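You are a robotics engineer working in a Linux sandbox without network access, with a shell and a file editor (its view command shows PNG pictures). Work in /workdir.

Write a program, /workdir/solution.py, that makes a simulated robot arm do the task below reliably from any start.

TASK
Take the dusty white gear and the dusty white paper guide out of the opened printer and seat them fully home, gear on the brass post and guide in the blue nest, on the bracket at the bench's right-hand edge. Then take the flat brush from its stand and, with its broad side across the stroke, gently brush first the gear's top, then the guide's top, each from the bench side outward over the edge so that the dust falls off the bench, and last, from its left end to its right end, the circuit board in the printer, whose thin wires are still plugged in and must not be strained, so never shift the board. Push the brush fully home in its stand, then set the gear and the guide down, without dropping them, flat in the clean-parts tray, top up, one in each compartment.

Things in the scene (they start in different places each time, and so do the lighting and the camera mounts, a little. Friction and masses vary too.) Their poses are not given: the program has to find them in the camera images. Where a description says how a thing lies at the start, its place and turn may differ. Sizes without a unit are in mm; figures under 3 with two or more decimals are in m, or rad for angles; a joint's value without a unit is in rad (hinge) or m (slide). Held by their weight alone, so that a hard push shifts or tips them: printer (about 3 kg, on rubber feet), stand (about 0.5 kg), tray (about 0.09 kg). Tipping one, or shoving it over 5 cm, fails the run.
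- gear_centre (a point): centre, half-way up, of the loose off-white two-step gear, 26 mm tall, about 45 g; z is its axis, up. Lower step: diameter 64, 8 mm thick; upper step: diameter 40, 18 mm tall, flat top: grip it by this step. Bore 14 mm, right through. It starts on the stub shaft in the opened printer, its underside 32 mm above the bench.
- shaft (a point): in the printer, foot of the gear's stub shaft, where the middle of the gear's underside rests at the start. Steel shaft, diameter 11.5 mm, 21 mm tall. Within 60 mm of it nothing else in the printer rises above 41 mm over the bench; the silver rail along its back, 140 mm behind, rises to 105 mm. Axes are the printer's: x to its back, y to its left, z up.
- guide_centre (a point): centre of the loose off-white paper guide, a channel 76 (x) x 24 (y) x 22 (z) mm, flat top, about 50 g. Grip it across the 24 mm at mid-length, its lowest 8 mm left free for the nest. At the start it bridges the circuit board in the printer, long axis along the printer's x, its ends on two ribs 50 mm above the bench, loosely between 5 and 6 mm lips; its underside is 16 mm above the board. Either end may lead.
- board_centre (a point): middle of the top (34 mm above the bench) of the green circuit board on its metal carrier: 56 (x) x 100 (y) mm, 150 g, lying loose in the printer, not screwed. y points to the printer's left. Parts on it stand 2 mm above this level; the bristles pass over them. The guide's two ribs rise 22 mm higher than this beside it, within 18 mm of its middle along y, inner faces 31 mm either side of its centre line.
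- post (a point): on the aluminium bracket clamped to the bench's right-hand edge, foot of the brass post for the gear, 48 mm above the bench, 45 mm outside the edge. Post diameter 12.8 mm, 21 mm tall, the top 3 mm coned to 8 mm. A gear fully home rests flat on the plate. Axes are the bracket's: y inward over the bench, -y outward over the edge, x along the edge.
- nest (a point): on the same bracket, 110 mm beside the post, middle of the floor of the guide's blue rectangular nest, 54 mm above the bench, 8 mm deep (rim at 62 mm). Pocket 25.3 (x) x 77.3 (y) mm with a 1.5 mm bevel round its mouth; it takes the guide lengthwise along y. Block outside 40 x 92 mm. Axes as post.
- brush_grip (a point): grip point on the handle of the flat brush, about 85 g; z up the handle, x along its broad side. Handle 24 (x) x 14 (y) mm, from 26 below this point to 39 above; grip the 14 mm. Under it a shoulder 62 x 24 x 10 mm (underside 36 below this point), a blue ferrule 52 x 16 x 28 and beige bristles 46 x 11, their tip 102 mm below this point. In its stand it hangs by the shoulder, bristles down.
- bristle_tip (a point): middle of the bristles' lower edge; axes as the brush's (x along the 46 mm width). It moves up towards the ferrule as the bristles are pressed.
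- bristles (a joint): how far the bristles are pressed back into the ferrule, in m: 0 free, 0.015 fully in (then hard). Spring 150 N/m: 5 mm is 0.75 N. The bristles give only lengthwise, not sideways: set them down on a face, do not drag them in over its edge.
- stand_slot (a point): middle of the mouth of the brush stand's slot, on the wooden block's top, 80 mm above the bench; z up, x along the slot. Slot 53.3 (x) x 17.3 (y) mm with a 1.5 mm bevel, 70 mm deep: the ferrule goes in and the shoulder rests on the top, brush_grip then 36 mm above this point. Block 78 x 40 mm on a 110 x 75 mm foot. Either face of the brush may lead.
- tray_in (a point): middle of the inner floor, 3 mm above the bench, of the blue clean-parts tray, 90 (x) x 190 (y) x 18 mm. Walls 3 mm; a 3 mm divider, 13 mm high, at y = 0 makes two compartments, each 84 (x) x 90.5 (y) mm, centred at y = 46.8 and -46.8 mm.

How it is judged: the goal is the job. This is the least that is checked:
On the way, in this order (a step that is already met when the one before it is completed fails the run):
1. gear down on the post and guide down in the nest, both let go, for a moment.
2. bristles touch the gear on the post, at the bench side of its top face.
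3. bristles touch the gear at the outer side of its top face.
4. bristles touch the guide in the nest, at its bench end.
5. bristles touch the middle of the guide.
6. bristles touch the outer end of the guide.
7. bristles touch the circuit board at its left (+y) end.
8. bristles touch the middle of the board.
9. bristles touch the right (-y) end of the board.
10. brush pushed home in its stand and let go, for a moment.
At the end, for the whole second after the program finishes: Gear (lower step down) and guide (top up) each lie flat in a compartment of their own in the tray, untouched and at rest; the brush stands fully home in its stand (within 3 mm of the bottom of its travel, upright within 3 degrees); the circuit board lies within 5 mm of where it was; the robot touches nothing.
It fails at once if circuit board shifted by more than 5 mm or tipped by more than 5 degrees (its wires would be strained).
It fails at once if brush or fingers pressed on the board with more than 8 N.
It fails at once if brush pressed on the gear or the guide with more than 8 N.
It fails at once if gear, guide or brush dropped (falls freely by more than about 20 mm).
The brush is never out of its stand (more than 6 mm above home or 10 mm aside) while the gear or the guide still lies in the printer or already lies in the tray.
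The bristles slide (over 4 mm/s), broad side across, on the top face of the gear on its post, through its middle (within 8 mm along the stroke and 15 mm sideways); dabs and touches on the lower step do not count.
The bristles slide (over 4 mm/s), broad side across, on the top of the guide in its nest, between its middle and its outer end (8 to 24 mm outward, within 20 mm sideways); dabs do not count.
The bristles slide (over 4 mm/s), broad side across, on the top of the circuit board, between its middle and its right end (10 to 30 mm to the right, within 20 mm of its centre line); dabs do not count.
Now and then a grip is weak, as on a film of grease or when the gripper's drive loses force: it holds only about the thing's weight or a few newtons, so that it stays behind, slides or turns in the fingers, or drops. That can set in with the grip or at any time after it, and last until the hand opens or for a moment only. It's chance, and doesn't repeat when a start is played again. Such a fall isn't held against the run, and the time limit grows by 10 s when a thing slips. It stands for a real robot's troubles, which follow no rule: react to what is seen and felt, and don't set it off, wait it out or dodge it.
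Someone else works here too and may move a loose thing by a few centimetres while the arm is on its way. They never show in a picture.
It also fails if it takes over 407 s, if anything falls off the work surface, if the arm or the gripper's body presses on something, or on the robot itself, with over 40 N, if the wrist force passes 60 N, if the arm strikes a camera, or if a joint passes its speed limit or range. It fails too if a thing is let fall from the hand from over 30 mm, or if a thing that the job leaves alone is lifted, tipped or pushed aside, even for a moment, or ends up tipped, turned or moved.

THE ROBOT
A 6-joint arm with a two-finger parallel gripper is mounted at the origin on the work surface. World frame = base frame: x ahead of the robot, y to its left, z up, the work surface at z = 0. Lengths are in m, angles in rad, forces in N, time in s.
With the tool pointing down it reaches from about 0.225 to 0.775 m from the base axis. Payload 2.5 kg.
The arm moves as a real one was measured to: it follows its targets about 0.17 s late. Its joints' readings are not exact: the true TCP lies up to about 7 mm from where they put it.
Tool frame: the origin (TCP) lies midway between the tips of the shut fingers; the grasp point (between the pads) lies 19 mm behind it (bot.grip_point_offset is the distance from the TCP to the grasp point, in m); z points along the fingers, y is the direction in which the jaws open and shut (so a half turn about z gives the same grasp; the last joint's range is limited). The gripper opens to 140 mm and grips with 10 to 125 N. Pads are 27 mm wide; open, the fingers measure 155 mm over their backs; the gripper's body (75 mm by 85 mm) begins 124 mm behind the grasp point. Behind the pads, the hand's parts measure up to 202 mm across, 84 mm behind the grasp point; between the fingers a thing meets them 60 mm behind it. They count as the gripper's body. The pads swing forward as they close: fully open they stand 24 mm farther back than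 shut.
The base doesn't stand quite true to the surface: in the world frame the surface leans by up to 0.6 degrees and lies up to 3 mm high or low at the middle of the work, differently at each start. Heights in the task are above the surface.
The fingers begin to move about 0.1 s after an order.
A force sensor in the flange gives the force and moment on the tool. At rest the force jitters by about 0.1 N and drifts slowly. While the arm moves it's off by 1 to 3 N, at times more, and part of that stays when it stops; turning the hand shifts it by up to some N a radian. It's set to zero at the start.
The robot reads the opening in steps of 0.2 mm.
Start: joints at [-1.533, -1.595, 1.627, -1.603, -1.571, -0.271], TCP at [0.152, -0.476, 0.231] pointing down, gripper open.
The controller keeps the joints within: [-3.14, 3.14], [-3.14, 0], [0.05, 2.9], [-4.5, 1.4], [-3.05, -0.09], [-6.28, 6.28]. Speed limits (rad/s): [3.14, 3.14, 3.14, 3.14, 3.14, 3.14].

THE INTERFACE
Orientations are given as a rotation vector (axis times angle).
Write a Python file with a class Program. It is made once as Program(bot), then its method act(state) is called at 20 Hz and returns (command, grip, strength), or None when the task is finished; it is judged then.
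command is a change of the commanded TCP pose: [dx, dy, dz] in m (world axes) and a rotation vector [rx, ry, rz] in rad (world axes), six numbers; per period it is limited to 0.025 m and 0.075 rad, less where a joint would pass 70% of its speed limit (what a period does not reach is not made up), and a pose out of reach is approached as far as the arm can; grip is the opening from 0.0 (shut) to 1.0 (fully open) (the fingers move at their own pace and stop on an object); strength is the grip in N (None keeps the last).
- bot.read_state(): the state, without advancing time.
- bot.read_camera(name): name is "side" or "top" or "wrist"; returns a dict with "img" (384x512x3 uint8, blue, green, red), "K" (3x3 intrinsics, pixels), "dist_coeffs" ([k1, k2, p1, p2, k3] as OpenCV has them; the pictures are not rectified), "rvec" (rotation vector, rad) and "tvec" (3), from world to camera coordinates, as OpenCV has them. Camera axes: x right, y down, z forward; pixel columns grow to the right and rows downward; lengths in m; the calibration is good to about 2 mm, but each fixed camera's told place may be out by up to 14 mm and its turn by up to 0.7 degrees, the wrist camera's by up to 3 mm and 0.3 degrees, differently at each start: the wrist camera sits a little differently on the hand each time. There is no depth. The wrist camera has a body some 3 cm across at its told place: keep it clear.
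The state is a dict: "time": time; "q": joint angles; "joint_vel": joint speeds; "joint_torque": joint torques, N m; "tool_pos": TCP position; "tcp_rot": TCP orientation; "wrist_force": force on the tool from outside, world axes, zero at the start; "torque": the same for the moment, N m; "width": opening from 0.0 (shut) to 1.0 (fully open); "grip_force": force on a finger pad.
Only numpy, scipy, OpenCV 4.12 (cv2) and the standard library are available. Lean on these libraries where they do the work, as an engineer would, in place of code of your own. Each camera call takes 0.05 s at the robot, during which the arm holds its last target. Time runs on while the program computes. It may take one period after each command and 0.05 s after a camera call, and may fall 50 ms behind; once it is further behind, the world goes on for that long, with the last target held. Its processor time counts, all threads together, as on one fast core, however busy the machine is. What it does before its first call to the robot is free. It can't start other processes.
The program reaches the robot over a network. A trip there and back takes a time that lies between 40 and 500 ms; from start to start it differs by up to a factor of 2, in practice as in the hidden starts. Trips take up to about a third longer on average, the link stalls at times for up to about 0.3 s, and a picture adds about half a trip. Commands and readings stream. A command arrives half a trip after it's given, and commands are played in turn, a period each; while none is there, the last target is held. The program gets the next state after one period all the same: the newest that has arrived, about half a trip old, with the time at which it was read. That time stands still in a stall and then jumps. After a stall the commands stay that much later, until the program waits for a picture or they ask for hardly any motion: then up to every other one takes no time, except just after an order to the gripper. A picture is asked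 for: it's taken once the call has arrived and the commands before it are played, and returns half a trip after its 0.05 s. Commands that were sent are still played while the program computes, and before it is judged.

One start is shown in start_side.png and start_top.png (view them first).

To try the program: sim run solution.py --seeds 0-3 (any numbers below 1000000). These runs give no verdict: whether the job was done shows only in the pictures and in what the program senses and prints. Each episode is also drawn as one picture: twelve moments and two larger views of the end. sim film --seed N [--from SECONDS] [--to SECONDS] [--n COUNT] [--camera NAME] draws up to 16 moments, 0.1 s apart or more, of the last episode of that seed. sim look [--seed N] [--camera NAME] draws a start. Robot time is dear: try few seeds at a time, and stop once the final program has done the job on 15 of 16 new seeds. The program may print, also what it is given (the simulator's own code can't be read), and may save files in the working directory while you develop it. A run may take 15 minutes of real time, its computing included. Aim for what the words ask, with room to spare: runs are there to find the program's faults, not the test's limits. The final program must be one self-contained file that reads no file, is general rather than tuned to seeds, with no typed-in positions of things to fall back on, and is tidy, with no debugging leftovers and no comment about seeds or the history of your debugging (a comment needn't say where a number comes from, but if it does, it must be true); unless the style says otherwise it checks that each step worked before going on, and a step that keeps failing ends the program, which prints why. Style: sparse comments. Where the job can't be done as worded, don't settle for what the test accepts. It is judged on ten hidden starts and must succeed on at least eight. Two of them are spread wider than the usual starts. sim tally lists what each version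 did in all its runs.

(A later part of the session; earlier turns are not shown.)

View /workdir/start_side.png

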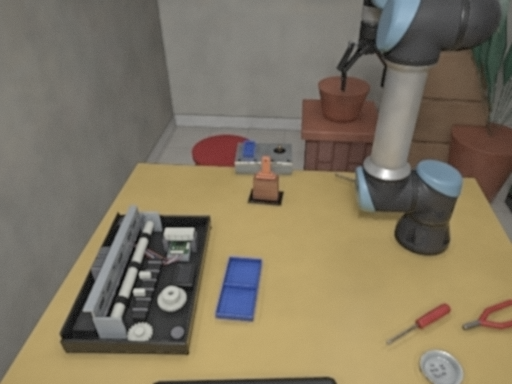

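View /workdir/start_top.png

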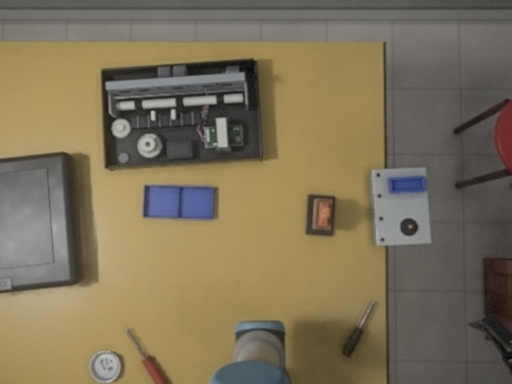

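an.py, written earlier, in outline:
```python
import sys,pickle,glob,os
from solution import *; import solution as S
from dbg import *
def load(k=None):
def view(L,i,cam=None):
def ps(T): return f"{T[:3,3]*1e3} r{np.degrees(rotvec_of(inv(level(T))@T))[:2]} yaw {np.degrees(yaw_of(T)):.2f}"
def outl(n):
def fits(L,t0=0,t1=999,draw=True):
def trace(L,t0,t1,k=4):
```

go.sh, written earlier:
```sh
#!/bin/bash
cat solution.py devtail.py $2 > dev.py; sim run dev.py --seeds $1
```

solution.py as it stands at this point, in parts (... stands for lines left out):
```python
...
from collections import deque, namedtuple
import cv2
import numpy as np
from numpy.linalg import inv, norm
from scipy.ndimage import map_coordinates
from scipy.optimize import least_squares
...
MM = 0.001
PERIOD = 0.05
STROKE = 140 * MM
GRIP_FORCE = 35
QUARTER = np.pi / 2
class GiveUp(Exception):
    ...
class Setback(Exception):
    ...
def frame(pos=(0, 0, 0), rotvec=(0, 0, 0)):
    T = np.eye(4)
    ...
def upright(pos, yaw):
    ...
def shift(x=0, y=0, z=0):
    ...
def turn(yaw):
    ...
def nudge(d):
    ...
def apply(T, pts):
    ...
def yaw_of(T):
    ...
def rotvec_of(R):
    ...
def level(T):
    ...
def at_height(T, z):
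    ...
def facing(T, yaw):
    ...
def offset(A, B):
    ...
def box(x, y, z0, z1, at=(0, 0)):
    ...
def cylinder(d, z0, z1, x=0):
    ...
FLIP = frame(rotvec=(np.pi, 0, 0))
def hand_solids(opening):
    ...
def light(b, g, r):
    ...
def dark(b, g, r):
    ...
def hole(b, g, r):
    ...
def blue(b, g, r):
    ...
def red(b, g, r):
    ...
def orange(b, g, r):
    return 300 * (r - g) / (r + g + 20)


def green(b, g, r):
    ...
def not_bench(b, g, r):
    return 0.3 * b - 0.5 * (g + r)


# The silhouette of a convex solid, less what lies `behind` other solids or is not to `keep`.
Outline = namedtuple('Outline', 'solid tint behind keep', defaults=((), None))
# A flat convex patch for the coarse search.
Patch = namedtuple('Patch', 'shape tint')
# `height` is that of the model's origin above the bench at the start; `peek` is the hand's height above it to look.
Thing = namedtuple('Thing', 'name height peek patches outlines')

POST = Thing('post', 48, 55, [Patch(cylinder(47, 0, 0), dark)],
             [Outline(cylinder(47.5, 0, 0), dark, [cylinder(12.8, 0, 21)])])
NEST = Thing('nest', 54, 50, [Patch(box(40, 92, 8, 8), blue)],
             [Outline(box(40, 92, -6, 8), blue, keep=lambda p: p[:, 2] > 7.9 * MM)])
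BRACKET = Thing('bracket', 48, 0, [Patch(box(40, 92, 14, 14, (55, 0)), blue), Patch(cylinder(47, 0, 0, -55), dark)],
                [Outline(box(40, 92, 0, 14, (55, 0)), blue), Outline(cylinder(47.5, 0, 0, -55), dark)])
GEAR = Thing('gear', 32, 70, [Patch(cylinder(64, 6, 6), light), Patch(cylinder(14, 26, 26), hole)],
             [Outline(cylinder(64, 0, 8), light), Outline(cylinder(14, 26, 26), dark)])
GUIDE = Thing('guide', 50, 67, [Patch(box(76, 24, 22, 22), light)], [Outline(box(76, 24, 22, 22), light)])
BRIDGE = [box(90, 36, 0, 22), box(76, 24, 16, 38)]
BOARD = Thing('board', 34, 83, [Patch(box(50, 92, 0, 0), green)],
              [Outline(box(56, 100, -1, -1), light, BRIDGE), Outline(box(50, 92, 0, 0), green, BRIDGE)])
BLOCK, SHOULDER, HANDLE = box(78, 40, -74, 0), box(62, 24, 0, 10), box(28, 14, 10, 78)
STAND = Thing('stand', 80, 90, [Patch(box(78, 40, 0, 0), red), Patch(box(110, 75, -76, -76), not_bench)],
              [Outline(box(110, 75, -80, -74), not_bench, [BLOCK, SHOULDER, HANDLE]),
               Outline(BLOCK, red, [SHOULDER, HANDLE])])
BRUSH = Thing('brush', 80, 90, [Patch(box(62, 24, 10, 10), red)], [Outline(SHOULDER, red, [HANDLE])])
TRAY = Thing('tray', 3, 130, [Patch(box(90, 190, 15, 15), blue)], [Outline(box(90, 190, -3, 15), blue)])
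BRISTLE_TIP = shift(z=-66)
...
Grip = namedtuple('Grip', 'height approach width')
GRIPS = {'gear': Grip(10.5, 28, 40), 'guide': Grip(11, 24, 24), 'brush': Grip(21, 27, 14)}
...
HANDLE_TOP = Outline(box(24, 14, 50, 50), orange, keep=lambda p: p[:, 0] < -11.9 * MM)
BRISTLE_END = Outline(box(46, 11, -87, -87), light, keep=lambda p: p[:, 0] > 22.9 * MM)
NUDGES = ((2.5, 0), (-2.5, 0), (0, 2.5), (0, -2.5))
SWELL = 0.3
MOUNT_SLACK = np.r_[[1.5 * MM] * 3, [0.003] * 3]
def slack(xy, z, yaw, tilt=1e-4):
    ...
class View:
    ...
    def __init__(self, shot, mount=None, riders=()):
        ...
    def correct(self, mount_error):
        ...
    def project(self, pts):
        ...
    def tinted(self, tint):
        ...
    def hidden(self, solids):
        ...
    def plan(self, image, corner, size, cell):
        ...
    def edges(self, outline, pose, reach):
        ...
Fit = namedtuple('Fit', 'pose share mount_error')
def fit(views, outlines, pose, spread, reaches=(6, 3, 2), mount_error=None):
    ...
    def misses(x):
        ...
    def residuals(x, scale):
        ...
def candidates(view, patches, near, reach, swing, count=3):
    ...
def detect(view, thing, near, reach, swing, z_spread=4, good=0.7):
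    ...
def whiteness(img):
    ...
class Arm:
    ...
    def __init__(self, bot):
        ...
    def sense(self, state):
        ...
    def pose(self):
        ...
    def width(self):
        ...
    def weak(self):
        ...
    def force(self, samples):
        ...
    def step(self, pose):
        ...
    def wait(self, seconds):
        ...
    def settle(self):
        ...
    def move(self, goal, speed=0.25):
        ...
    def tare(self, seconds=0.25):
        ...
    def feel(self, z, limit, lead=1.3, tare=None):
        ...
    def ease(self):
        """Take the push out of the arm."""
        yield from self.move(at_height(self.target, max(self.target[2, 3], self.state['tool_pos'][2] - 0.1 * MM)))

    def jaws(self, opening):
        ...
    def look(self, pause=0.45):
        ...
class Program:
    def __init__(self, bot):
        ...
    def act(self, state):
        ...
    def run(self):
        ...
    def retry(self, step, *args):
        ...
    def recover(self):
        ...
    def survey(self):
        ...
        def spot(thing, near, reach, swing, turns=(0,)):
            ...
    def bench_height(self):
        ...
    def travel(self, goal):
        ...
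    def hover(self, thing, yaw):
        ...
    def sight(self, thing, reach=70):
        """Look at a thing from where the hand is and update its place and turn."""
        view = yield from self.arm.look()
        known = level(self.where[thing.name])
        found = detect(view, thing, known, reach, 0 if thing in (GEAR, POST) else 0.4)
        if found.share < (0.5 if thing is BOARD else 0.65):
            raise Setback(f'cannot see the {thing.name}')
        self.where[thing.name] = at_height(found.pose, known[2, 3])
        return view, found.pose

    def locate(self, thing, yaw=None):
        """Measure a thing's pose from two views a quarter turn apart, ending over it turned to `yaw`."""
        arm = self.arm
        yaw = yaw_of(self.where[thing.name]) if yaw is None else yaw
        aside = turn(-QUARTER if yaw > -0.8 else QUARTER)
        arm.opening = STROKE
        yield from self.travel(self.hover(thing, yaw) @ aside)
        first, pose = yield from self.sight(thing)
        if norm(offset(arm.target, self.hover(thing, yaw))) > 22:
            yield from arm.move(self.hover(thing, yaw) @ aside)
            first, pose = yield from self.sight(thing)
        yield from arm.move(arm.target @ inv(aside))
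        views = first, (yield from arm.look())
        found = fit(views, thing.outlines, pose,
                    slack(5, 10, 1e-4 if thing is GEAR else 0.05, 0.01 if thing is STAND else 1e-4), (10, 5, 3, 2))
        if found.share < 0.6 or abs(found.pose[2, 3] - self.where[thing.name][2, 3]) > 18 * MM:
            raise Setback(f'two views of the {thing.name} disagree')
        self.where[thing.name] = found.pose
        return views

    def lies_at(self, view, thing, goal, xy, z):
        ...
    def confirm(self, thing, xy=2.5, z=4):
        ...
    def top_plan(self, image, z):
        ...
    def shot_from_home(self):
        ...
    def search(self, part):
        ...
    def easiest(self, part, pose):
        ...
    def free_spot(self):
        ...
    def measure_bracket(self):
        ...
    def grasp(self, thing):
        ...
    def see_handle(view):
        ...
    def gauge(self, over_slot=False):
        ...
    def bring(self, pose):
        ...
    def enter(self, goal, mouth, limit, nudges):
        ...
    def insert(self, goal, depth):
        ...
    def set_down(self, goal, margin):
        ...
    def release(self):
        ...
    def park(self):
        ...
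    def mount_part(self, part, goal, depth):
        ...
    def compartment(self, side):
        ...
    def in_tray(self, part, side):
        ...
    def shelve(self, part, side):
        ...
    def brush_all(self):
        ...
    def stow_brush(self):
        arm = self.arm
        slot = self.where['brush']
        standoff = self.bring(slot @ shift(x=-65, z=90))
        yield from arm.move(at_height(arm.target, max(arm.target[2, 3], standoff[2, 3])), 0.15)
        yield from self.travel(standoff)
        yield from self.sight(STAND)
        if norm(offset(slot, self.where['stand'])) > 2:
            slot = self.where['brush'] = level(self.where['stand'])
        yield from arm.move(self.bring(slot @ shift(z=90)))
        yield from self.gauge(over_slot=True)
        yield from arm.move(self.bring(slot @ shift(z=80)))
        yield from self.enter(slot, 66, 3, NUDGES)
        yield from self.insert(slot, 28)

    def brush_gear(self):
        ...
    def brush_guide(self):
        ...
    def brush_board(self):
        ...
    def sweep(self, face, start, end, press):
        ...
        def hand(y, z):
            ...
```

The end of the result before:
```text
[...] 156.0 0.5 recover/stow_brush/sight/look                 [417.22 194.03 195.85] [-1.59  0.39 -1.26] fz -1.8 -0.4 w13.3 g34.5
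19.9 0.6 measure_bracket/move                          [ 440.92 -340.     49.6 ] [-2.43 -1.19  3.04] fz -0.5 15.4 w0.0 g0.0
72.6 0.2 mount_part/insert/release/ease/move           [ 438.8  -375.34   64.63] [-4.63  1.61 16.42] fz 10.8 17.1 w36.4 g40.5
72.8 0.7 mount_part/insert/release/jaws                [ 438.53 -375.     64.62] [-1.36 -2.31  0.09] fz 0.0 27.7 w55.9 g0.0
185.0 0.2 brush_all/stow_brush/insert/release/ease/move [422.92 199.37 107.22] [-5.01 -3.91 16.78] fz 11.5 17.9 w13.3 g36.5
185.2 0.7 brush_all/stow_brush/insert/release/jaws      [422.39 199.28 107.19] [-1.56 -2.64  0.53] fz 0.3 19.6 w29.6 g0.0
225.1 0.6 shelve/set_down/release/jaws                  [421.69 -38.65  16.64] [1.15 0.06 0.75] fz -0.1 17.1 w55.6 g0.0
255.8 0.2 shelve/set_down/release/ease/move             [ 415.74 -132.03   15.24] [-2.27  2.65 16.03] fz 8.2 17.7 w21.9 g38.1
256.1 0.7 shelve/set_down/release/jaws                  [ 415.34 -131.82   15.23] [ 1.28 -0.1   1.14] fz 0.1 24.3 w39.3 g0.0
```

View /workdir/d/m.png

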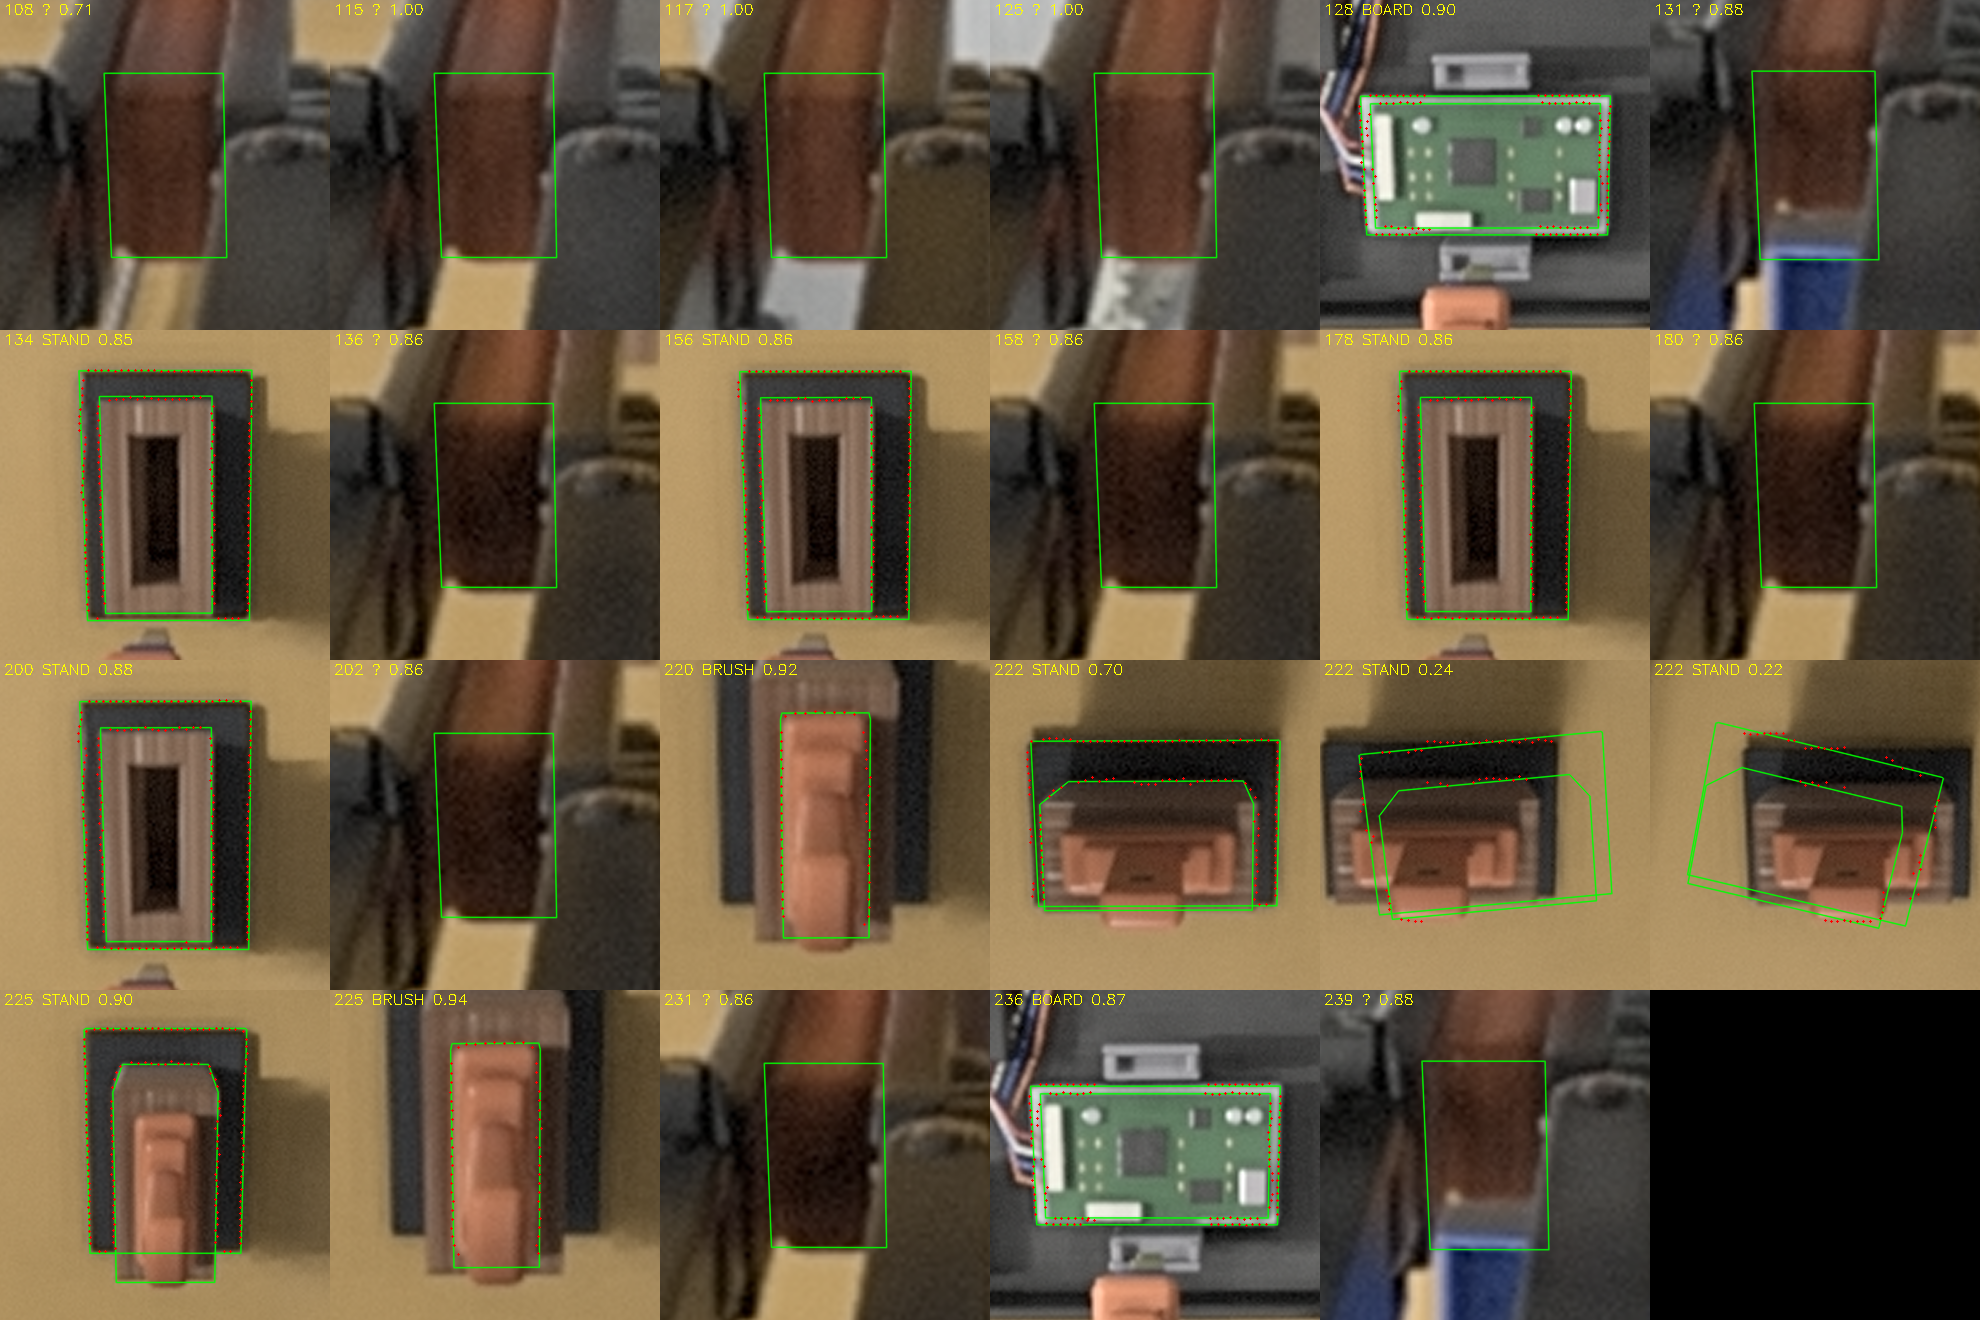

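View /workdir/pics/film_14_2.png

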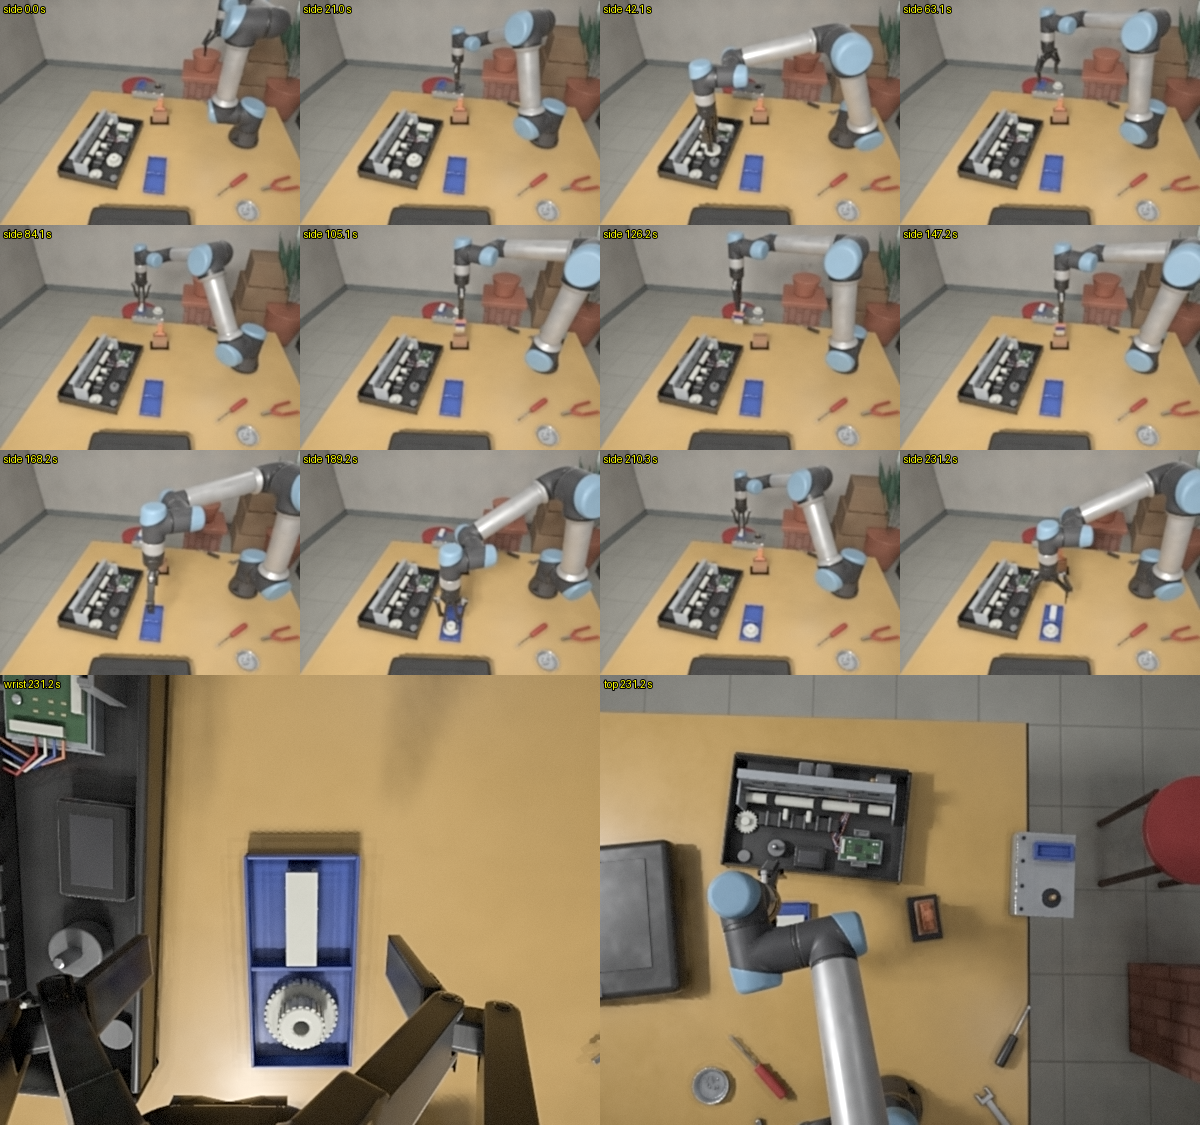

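```bash
cd /workdir; cat > ed.py <<'E'
class Ed:
    def __init__(s,fn='solution.py'): s.fn=fn; s.s=open(fn).read()
    def cut(s,a,b,new):
        i=s.s.index(a); j=s.s.index(b,i) if b else len(s.s); s.s=s.s[:i]+new+s.s[j:]
    def rep(s,a,b):
        assert a in s.s,a
        s.s=s.s.replace(a,b)
    def save(s): open(s.fn,'w').write(s.s)
E
python3 - <<'E'
from ed import *
e=Ed()
e.rep("return 300 * (r - g) / (r + g + 20)","return np.clip(300 * (r - g) / (r + g + 20), 20, 80)")
e.rep("Outline(BLOCK, red, [SHOULDER, HANDLE])])","Outline(BLOCK, red, [SHOULDER, HANDLE], lambda p: p[:, 2] > -70 * MM)])\nSLOT = [Outline(box(53.3, 17.3, 0, 0), dark)]")
e.rep("(0.5 if thing is BOARD else 0.65)","0.55")
e.rep("found.share < 0.6 or abs","found.share < 0.55 or abs")
e.rep('''        yield from self.sight(STAND)
        if norm(offset(slot, self.where['stand'])) > 2:
            slot = self.where['brush'] = level(self.where['stand'])
''','''        view, _ = yield from self.sight(STAND)
        mouth = fit([view], SLOT, self.where['stand'], slack(3, 0.1, 0.005), (4, 3, 2))
        if mouth.share < 0.5:
            raise Setback('cannot see the slot')
        if norm(offset(slot, mouth.pose)) > 2 or abs(yaw_of(inv(slot) @ mouth.pose)) > 0.02:
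            slot = self.where['brush'] = level(mouth.pose)
''')
e.rep('''self.state['tool_pos'][2] - 0.1 * MM)))
''','''self.state['tool_pos'][2])))
        yield from self.wait(0.25)
''')
e.save()
E
cat > t6.py <<'E'
from an import *
for k in ('60653','27762','40028','37983','29526'):
    L=load(k); two=None; print(k)
    for f in L['fits']:
        if f['name']=='STAND' and len(f['views'])>1:
            g=fit([view(L,i) for i in f['views']],STAND.outlines,f['seed'],slack(5,10,.05,.01),(10,5,3,2)); two=g.pose; print(' two',ps(two),g.share)
        elif f['name']=='STAND' and ('stow' in f['who'] or f['who']=='brush_all/sight/detect'):
            m=fit([view(L,f['views'][0])],SLOT,at_height(f['pose'],two[2,3]),slack(3,.1,.005),(4,3,2)); print('   foot',offset(level(two),f['pose']),'slot',offset(level(two),m.pose),round(m.share,2),np.degrees(yaw_of(inv(two)@m.pose)).round(2))
    z=[]
    for i,s in enumerate(L['shots']):
        if s['riders'] and abs(np.ptp(s['riders'][1][:,1]))<1 and 5*MM<abs(s['riders'][1][:,1]).min()<9*MM: z.append(Program.see_handle(view(L,i)))
    print(np.array(z))
E
python3 t6.py
cat > drop.py <<'E'

_D=Program
class Program(_D):
    plan=None
    def act(s,state):
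        r=_D.act(s,state)
        if r is None: return r
        if s.plan is None:
            s.rng=np.random.default_rng(); s.plan={k:s.rng.uniform(*v) for k,v in PLAN.items()}; s.left=0; s.t0=None
        who=_LOG['st'][-1]['who']
        key=(s.held.name,who.split('/')[0]) if s.held and s.arm.held_width else None
        if key in s.plan and 'travel' in who or s.t0 is not None:
            s.t0=s.t0 or state['time']
            if key not in s.plan: s.t0=None
            elif state['time']-s.t0>s.plan[key]:
                del s.plan[key]; s.t0=None; s.left=7; s.w=(GRIPS[s.held.name].width+0.5)/140; print('INJECT drop',key,round(state['time'],1),s.arm.target[:3,3]*1e3)
        if s.left: s.left-=1; return r[0],s.w,r[2]
        return r
E
(cat drop.py; echo "PLAN={('gear','mount_part'):(.5,3.5),('guide','mount_part'):(.5,3),('guide','shelve'):(.5,3.5)}") > x.py; ./go.sh 6-8 x.py
```

```text
60653
 two [492.17 -45.98  83.05] r[-0.28  0.24] yaw -10.11 0.8461538461538461
   foot [-0.06  0.12  0.09] slot [ 0.89  1.1  -0.  ] 0.96 0.41
[-0.41 -0.43 -2.85 -2.69 -3.05 -3.07 -2.57 -2.46 -1.75 -2.89 -2.89]
27762
 two [422.45 199.25  85.73] r[ 0.47 -0.54] yaw 17.97 0.9396551724137931
   foot [ 0.14  0.05 -4.39] slot [0.44 0.47 0.  ] 1.0 0.34
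[-1.04 -1.24 -1.54 -2.2  -1.69 -1.19 -1.17 -1.2  -1.   -1.07]
40028
 two [475.78 207.7   84.67] r[-0.02 -1.4 ] yaw 12.78 0.7886178861788617
   foot [ 2.12 -0.22 -0.17] slot [ 0.69  0.85 -0.  ] 1.0 0.17
   foot [ 4.2  -0.42 -0.28] slot [ 2.93  0.79 -0.  ] 1.0 0.1
   foot [ 6.25 -0.45  0.23] slot [ 4.92  0.7  -0.  ] 1.0 0.04
   foot [ 7.97 -0.42 -0.97] slot [ 6.89  0.71 -0.  ] 1.0 0.07
 two [481.48 208.97  84.41] r[ 0.02 -1.58] yaw 12.88 0.905511811023622
[-0.73 -0.2  -0.43 -0.87 -0.77 -1.34 -0.95 -0.7  -0.75 -0.78 -0.72 -0.75 -0.68 -0.76 -0.7  -0.7  -1.29 -0.87]
37983
 two [452.18 -77.25  84.31] r[-0.2  -0.69] yaw 9.02 0.9007633587786259
   foot [ 0.47 -0.99 -3.62] slot [-0.17  0.29 -0.  ] 1.0 -0.26
[-1.44 -0.85 -1.07 -1.84 -1.37 -1.54 -1.58 -1.5  -1.03 -1.34]
29526
 two [387.69 293.01  88.73] r[-0.01 -0.11] yaw 21.45 0.9316239316239316
   foot [-0.19 -0.14 -2.54] slot [ 0.16  0.7  -0.  ] 0.98 0.14
[-3.33 -3.04 -3.06 -3.96 -3.33 -3.05 -3.21 -3.87 -3.36 -3.37]
seed 6: ran (158.83 s, 3.78 s of it while the program computed)
  peaks (forces smoothed over 0.04 s; joint_speed as a share of its limit): {'wrist_N': 19.92, 'joint_speed': 0.55}
  printed:
    d/log_50598.pkl
    INJECT drop ('gear', 'mount_part') 49.1 [599.19 294.07 200.  ]
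    INJECT drop ('guide', 'mount_part') 89.4 [ 472.49 -366.47  195.06]
    90 s, mount_part: a thing slipped out of the fingers
    103 s, mount_part: cannot make out how the guide lies
    121 s, mount_part: cannot make out how the guide lies
    139 s, mount_part: cannot make out how the guide lies
    157 s, mount_part: cannot make out how the guide lies
    Stopped: mount_part keeps failing
seed 7: ran (137.97 s, 4.39 s of it while the program computed)
  peaks (forces smoothed over 0.04 s; joint_speed as a share of its limit): {'wrist_N': 21.46, 'joint_speed': 0.4}
  printed:
    d/log_08477.pkl
    INJECT drop ('gear', 'mount_part') 46.7 [528.77 231.9  200.  ]
    48 s, mount_part: a thing slipped out of the fingers
    66 s, mount_part: the fingers met something on the way to the gear
    89 s, mount_part: the fingers met something on the way to the gear
    113 s, mount_part: the fingers met something on the way to the gear
    136 s, mount_part: the fingers met something on the way to the gear
    Stopped: mount_part keeps failing
seed 8: ran (382.71 s, 4.66 s of it while the program computed)
  peaks (forces smoothed over 0.04 s; joint_speed as a share of its limit): {'wrist_N': 29.56, 'joint_speed': 0.62}; upsets: ['tray was moved 16 mm at 42.0 s']
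  printed:
    d/log_06330.pkl
    INJECT drop ('gear', 'mount_part') 48.0 [ 420.5  -108.29  200.  ]
    49 s, mount_part: a thing slipped out of the fingers
    69 s, mount_part: a thing slipped out of the fingers
    93 s, mount_part: the fingers met something on the way to the gear
    weak grip on the gear: gripping again
    INJECT drop ('guide', 'mount_part') 154.7 [ 438.48 -349.44  192.66]
    156 s, mount_part: a thing slipped out of the fingers
    190 s, brush_all: cannot see the handle between the fingers
    INJECT drop ('guide', 'shelve') 341.1 [425.5 163.6 196. ]
    342 s, shelve: a thing slipped out of the fingers
    Done.
seed 6 drawn, picture: /workdir/pics/film_17_6.png
seed 7 drawn, picture: /workdir/pics/film_17_7.png
seed 8 drawn, picture: /workdir/pics/film_17_8.png
3 run
```

```bash
cd /workdir; cat > t7.py <<'E'
from an import *
out=[]
for k in sys.argv[1:]:
    L=load(k); print(k)
    best={}
    for f in L['fits']:
        if 'search' in f['who'] and len(f['views'])==2:
            key=f['views'][0]
            if key not in best or f['share']>best[key]['share']: best[key]=f
    for f in list(best.values())[:4]:
        print(round(f['t']),f['name'],ps(f['pose']),round(f['share'],2))
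        for i,c in zip(f['views'],f['cams']):
            im=overlay(view(L,i,c),outl(f['name']),f['pose'],r=75,size=330); cv2.putText(im,f"{k} {f['t']:.0f} {f['share']:.2f}",(3,14),0,.5,(0,255,255),1); out.append(im)
sheet(out,6)
E
python3 t7.py 50598 08477 06330; python3 an.py fits 06330 186 192 False;python3 an.py phases 06330 60 70; python3 an.py phases 08477 60 68
```

View /workdir/d/m.png

```text
50598
103 GUIDE [594.55 304.42  12.72] r[-6.4  21.08] yaw -98.05 0.5
121 GUIDE [624.69 316.22  18.06] r[-11.07  -0.5 ] yaw -0.74 0.27
138 GUIDE [608.15 271.85  34.16] r[-10.58   5.06] yaw -7.97 0.33
156 GUIDE [625.73 315.53  17.51] r[-3.94 -3.67] yaw -10.38 0.34
08477
60 GEAR [586.33 219.01  42.94] r[9.35 2.63] yaw 0.22 0.68
83 GEAR [585.99 219.77  42.71] r[7.93 3.53] yaw 0.25 0.7
106 GEAR [585.86 219.72  42.94] r[7.67 4.75] yaw 0.32 0.74
130 GEAR [586.52 219.67  42.95] r[7.47 3.94] yaw 0.26 0.7
06330
59 GEAR [475.89  82.17   4.3 ] r[-0.89 -0.54] yaw 0.00 0.96
85 GEAR [476.04  88.84   4.24] r[-1.56 -0.26] yaw 0.00 0.95
165 GUIDE [ 437.98 -349.64   56.94] r[ 0.38 -0.85] yaw -88.89 1.0
355 GUIDE [428.79 188.96  12.71] r[ 0.63 10.55] yaw -81.19 1.0
189 brush_all/brush_gear/sweep/gauge/see_handle ? [30] [ 328.28 -380.28  197.8 ] r[0. 0.] yaw 1.13 d[0. 0. 0.] sh 0.00 
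191 recover/stow_brush/sight/detect STAND [31] [ 397.7  -167.83   84.38] r[-0. -0.] yaw -5.11 d[0.51 0.74 0.85] sh 0.89 
191 recover/stow_brush SLOT [31] [ 397.21 -166.1    83.54] r[-0. -0.] yaw -4.81 d[-0.64  1.68  0.  ] sh 1.00 
60.3 0.6 mount_part/grasp/jaws                         [475.51  81.74 159.98] [5.5  0.08 0.  ] fz -0.7 0.7 w60.0 g0.0
60.9 1.9 mount_part/grasp/move                         [475.95  82.16  62.58] [ 5.76  0.41 -0.15] fz -0.5 0.8 w60.0 g0.0
62.8 0.8 mount_part/grasp/feel/tare                    [475.88  82.18  32.31] [5.7  0.04 0.45] fz -0.3 0.7 w60.0 g0.0
63.7 4.2 mount_part/grasp/feel                         [475.88  82.13  14.98] [5.51 0.08 0.37] fz -0.2 0.8 w60.0 g0.1
67.8 0.8 mount_part/grasp/jaws                         [476.16  82.13  15.07] [5.2  0.03 4.13] fz -0.1 4.3 w37.6 g34.2
68.5 0.8 mount_part/grasp/move                         [475.9   82.17  22.68] [ 5.45  0.14 -0.84] fz -1.2 4.7 w38.8 g2.9
69.3 0.2 mount_part/grasp                              [475.87  82.14  30.14] [ 5.42  0.71 -0.62] fz -0.8 -0.5 w28.0 g0.0
69.5 0.3 recover/jaws                                  [475.98  82.17  41.38] [ 5.55 -0.04 -0.18] fz -0.4 0.0 w0.0 g0.0
69.8 1.3 recover/move                                  [476.16  82.14 127.97] [ 5.53 -0.12 -0.15] fz -1.2 0.2 w44.1 g0.0
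60.5 1.6 mount_part/grasp/move                         [586.47 216.81 159.94] [-0.42  1.05 -0.15] fz -0.6 0.6 w60.0 g0.0
62.1 0.1 mount_part/grasp/jaws                         [586.54 216.93 159.97] [-0.55 -0.44 -0.17] fz -0.2 -0.2 w60.0 g0.0
62.2 1.4 mount_part/grasp/move                         [586.91 217.33 108.62] [ 0.08 -0.33  0.44] fz -0.7 1.0 w60.0 g0.0
63.5 0.9 mount_part/grasp/feel/tare                    [586.8  217.32  70.79] [ 0.13 -0.25  0.01] fz -0.3 0.3 w60.0 g0.0
64.4 1.6 mount_part/grasp/feel                         [587.07 217.33  65.45] [ 0.09 -0.59  3.24] fz -0.2 4.2 w60.0 g2.1
66.0 0.6 recover/jaws                                  [586.81 217.32  63.13] [-0.05 -0.49  0.43] fz 0.1 0.9 w75.9 g0.0
66.6 1.1 recover/move                                  [586.97 217.33 115.79] [-0.02 -0.39 -0.33] fz -0.9 0.3 w76.1 g0.0
67.7 1.1 mount_part/search/travel/move                 [604.86 224.44 166.28] [0.07 0.19 0.22] fz -0.5 1.0 w140.0 g0.0
```

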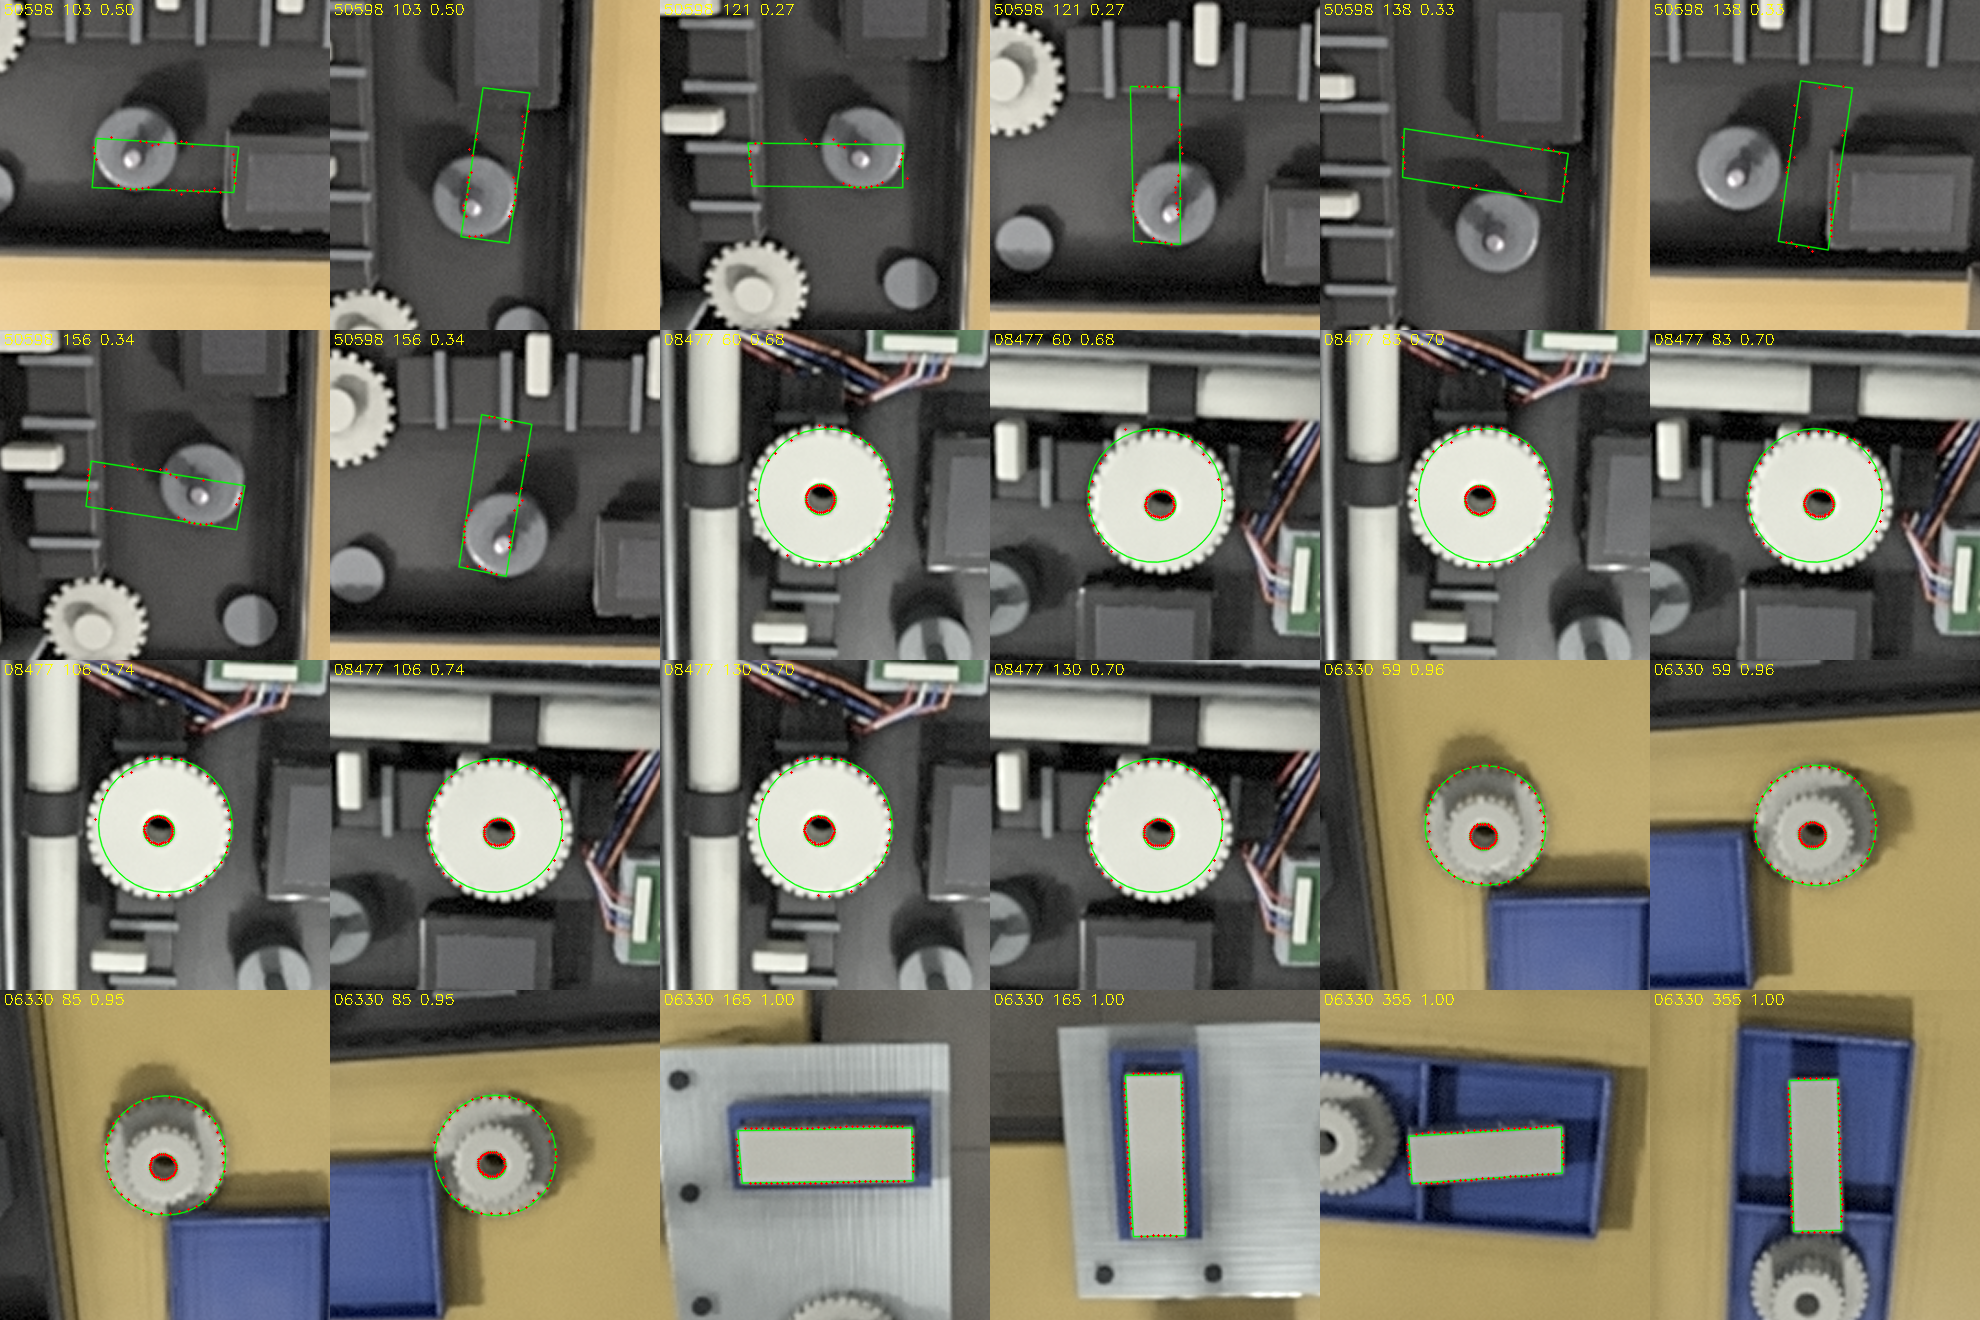

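```bash
cd /workdir; cat > t8.py <<'E'
from an import *
import itertools
for fn in (sys.argv[1:] or [f[6:11] for f in glob.glob('d/log_*')]):
    L=load(fn); st=L['st']; t0=None; n=0; ev=[]; weak=False
    for s in st:
        g=s['grip_force']; closing=s.get('op',1)==0 and s['width']>.05
        if closing and g>1 and t0 is None: t0=s['time']; n+=1; weak=False
        if not closing: t0=None
        if t0 and s['time']>t0+.1 and (g<25)!=weak: weak=g<25; ev.append(f"{'weak' if weak else 'back'}@{s['time']:.0f}+{s['time']-t0:.1f} {g:.1f}")
    print(fn,n,ev)
E
python3 t8.py; python3 - <<'E'
from an import *
L=load('06330'); v=view(L,30); a=v.img[200:320,170:270]; o=v.tinted(orange)[200:320,170:270]
t=[cv2.resize(x,(500,600)) for x in (a,cv2.cvtColor(np.uint8(o*3),cv2.COLOR_GRAY2BGR))]
L=load('50598'); 
import subprocess; print(subprocess.getoutput('sim film --seed 6 --from 89 --to 92 --n 8 --camera top'))
sheet(t,2)
E
```

View /workdir/d/m.png

View /workdir/pics/film_17_6.png

```text
50598 2 ['weak@50+3.5 2.6', 'back@50+3.9 35.2', 'weak@90+5.2 1.7']
40028 5 ['weak@72+0.2 10.3', 'weak@74+0.3 6.3', 'back@74+0.8 40.1']
60653 5 ['weak@109+0.3 15.9', 'back@113+4.5 41.2']
27762 7 ['weak@42+0.3 21.2', 'weak@54+0.7 6.7', 'back@54+1.0 39.2', 'weak@89+0.2 15.9']
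08477 1 ['weak@47+3.6 0.0']
06330 10 ['weak@49+4.9 0.0', 'weak@69+0.8 6.8', 'weak@105+0.8 18.0', 'weak@155+5.0 21.8', 'weak@178+1.1 9.3', 'back@178+1.6 40.0', 'weak@342+4.9 9.4']
98134 1 []
37983 5 ['weak@74+0.3 15.1', 'back@75+0.8 40.2']
29526 5 []
picture: /workdir/pics/part_1_6.png
```

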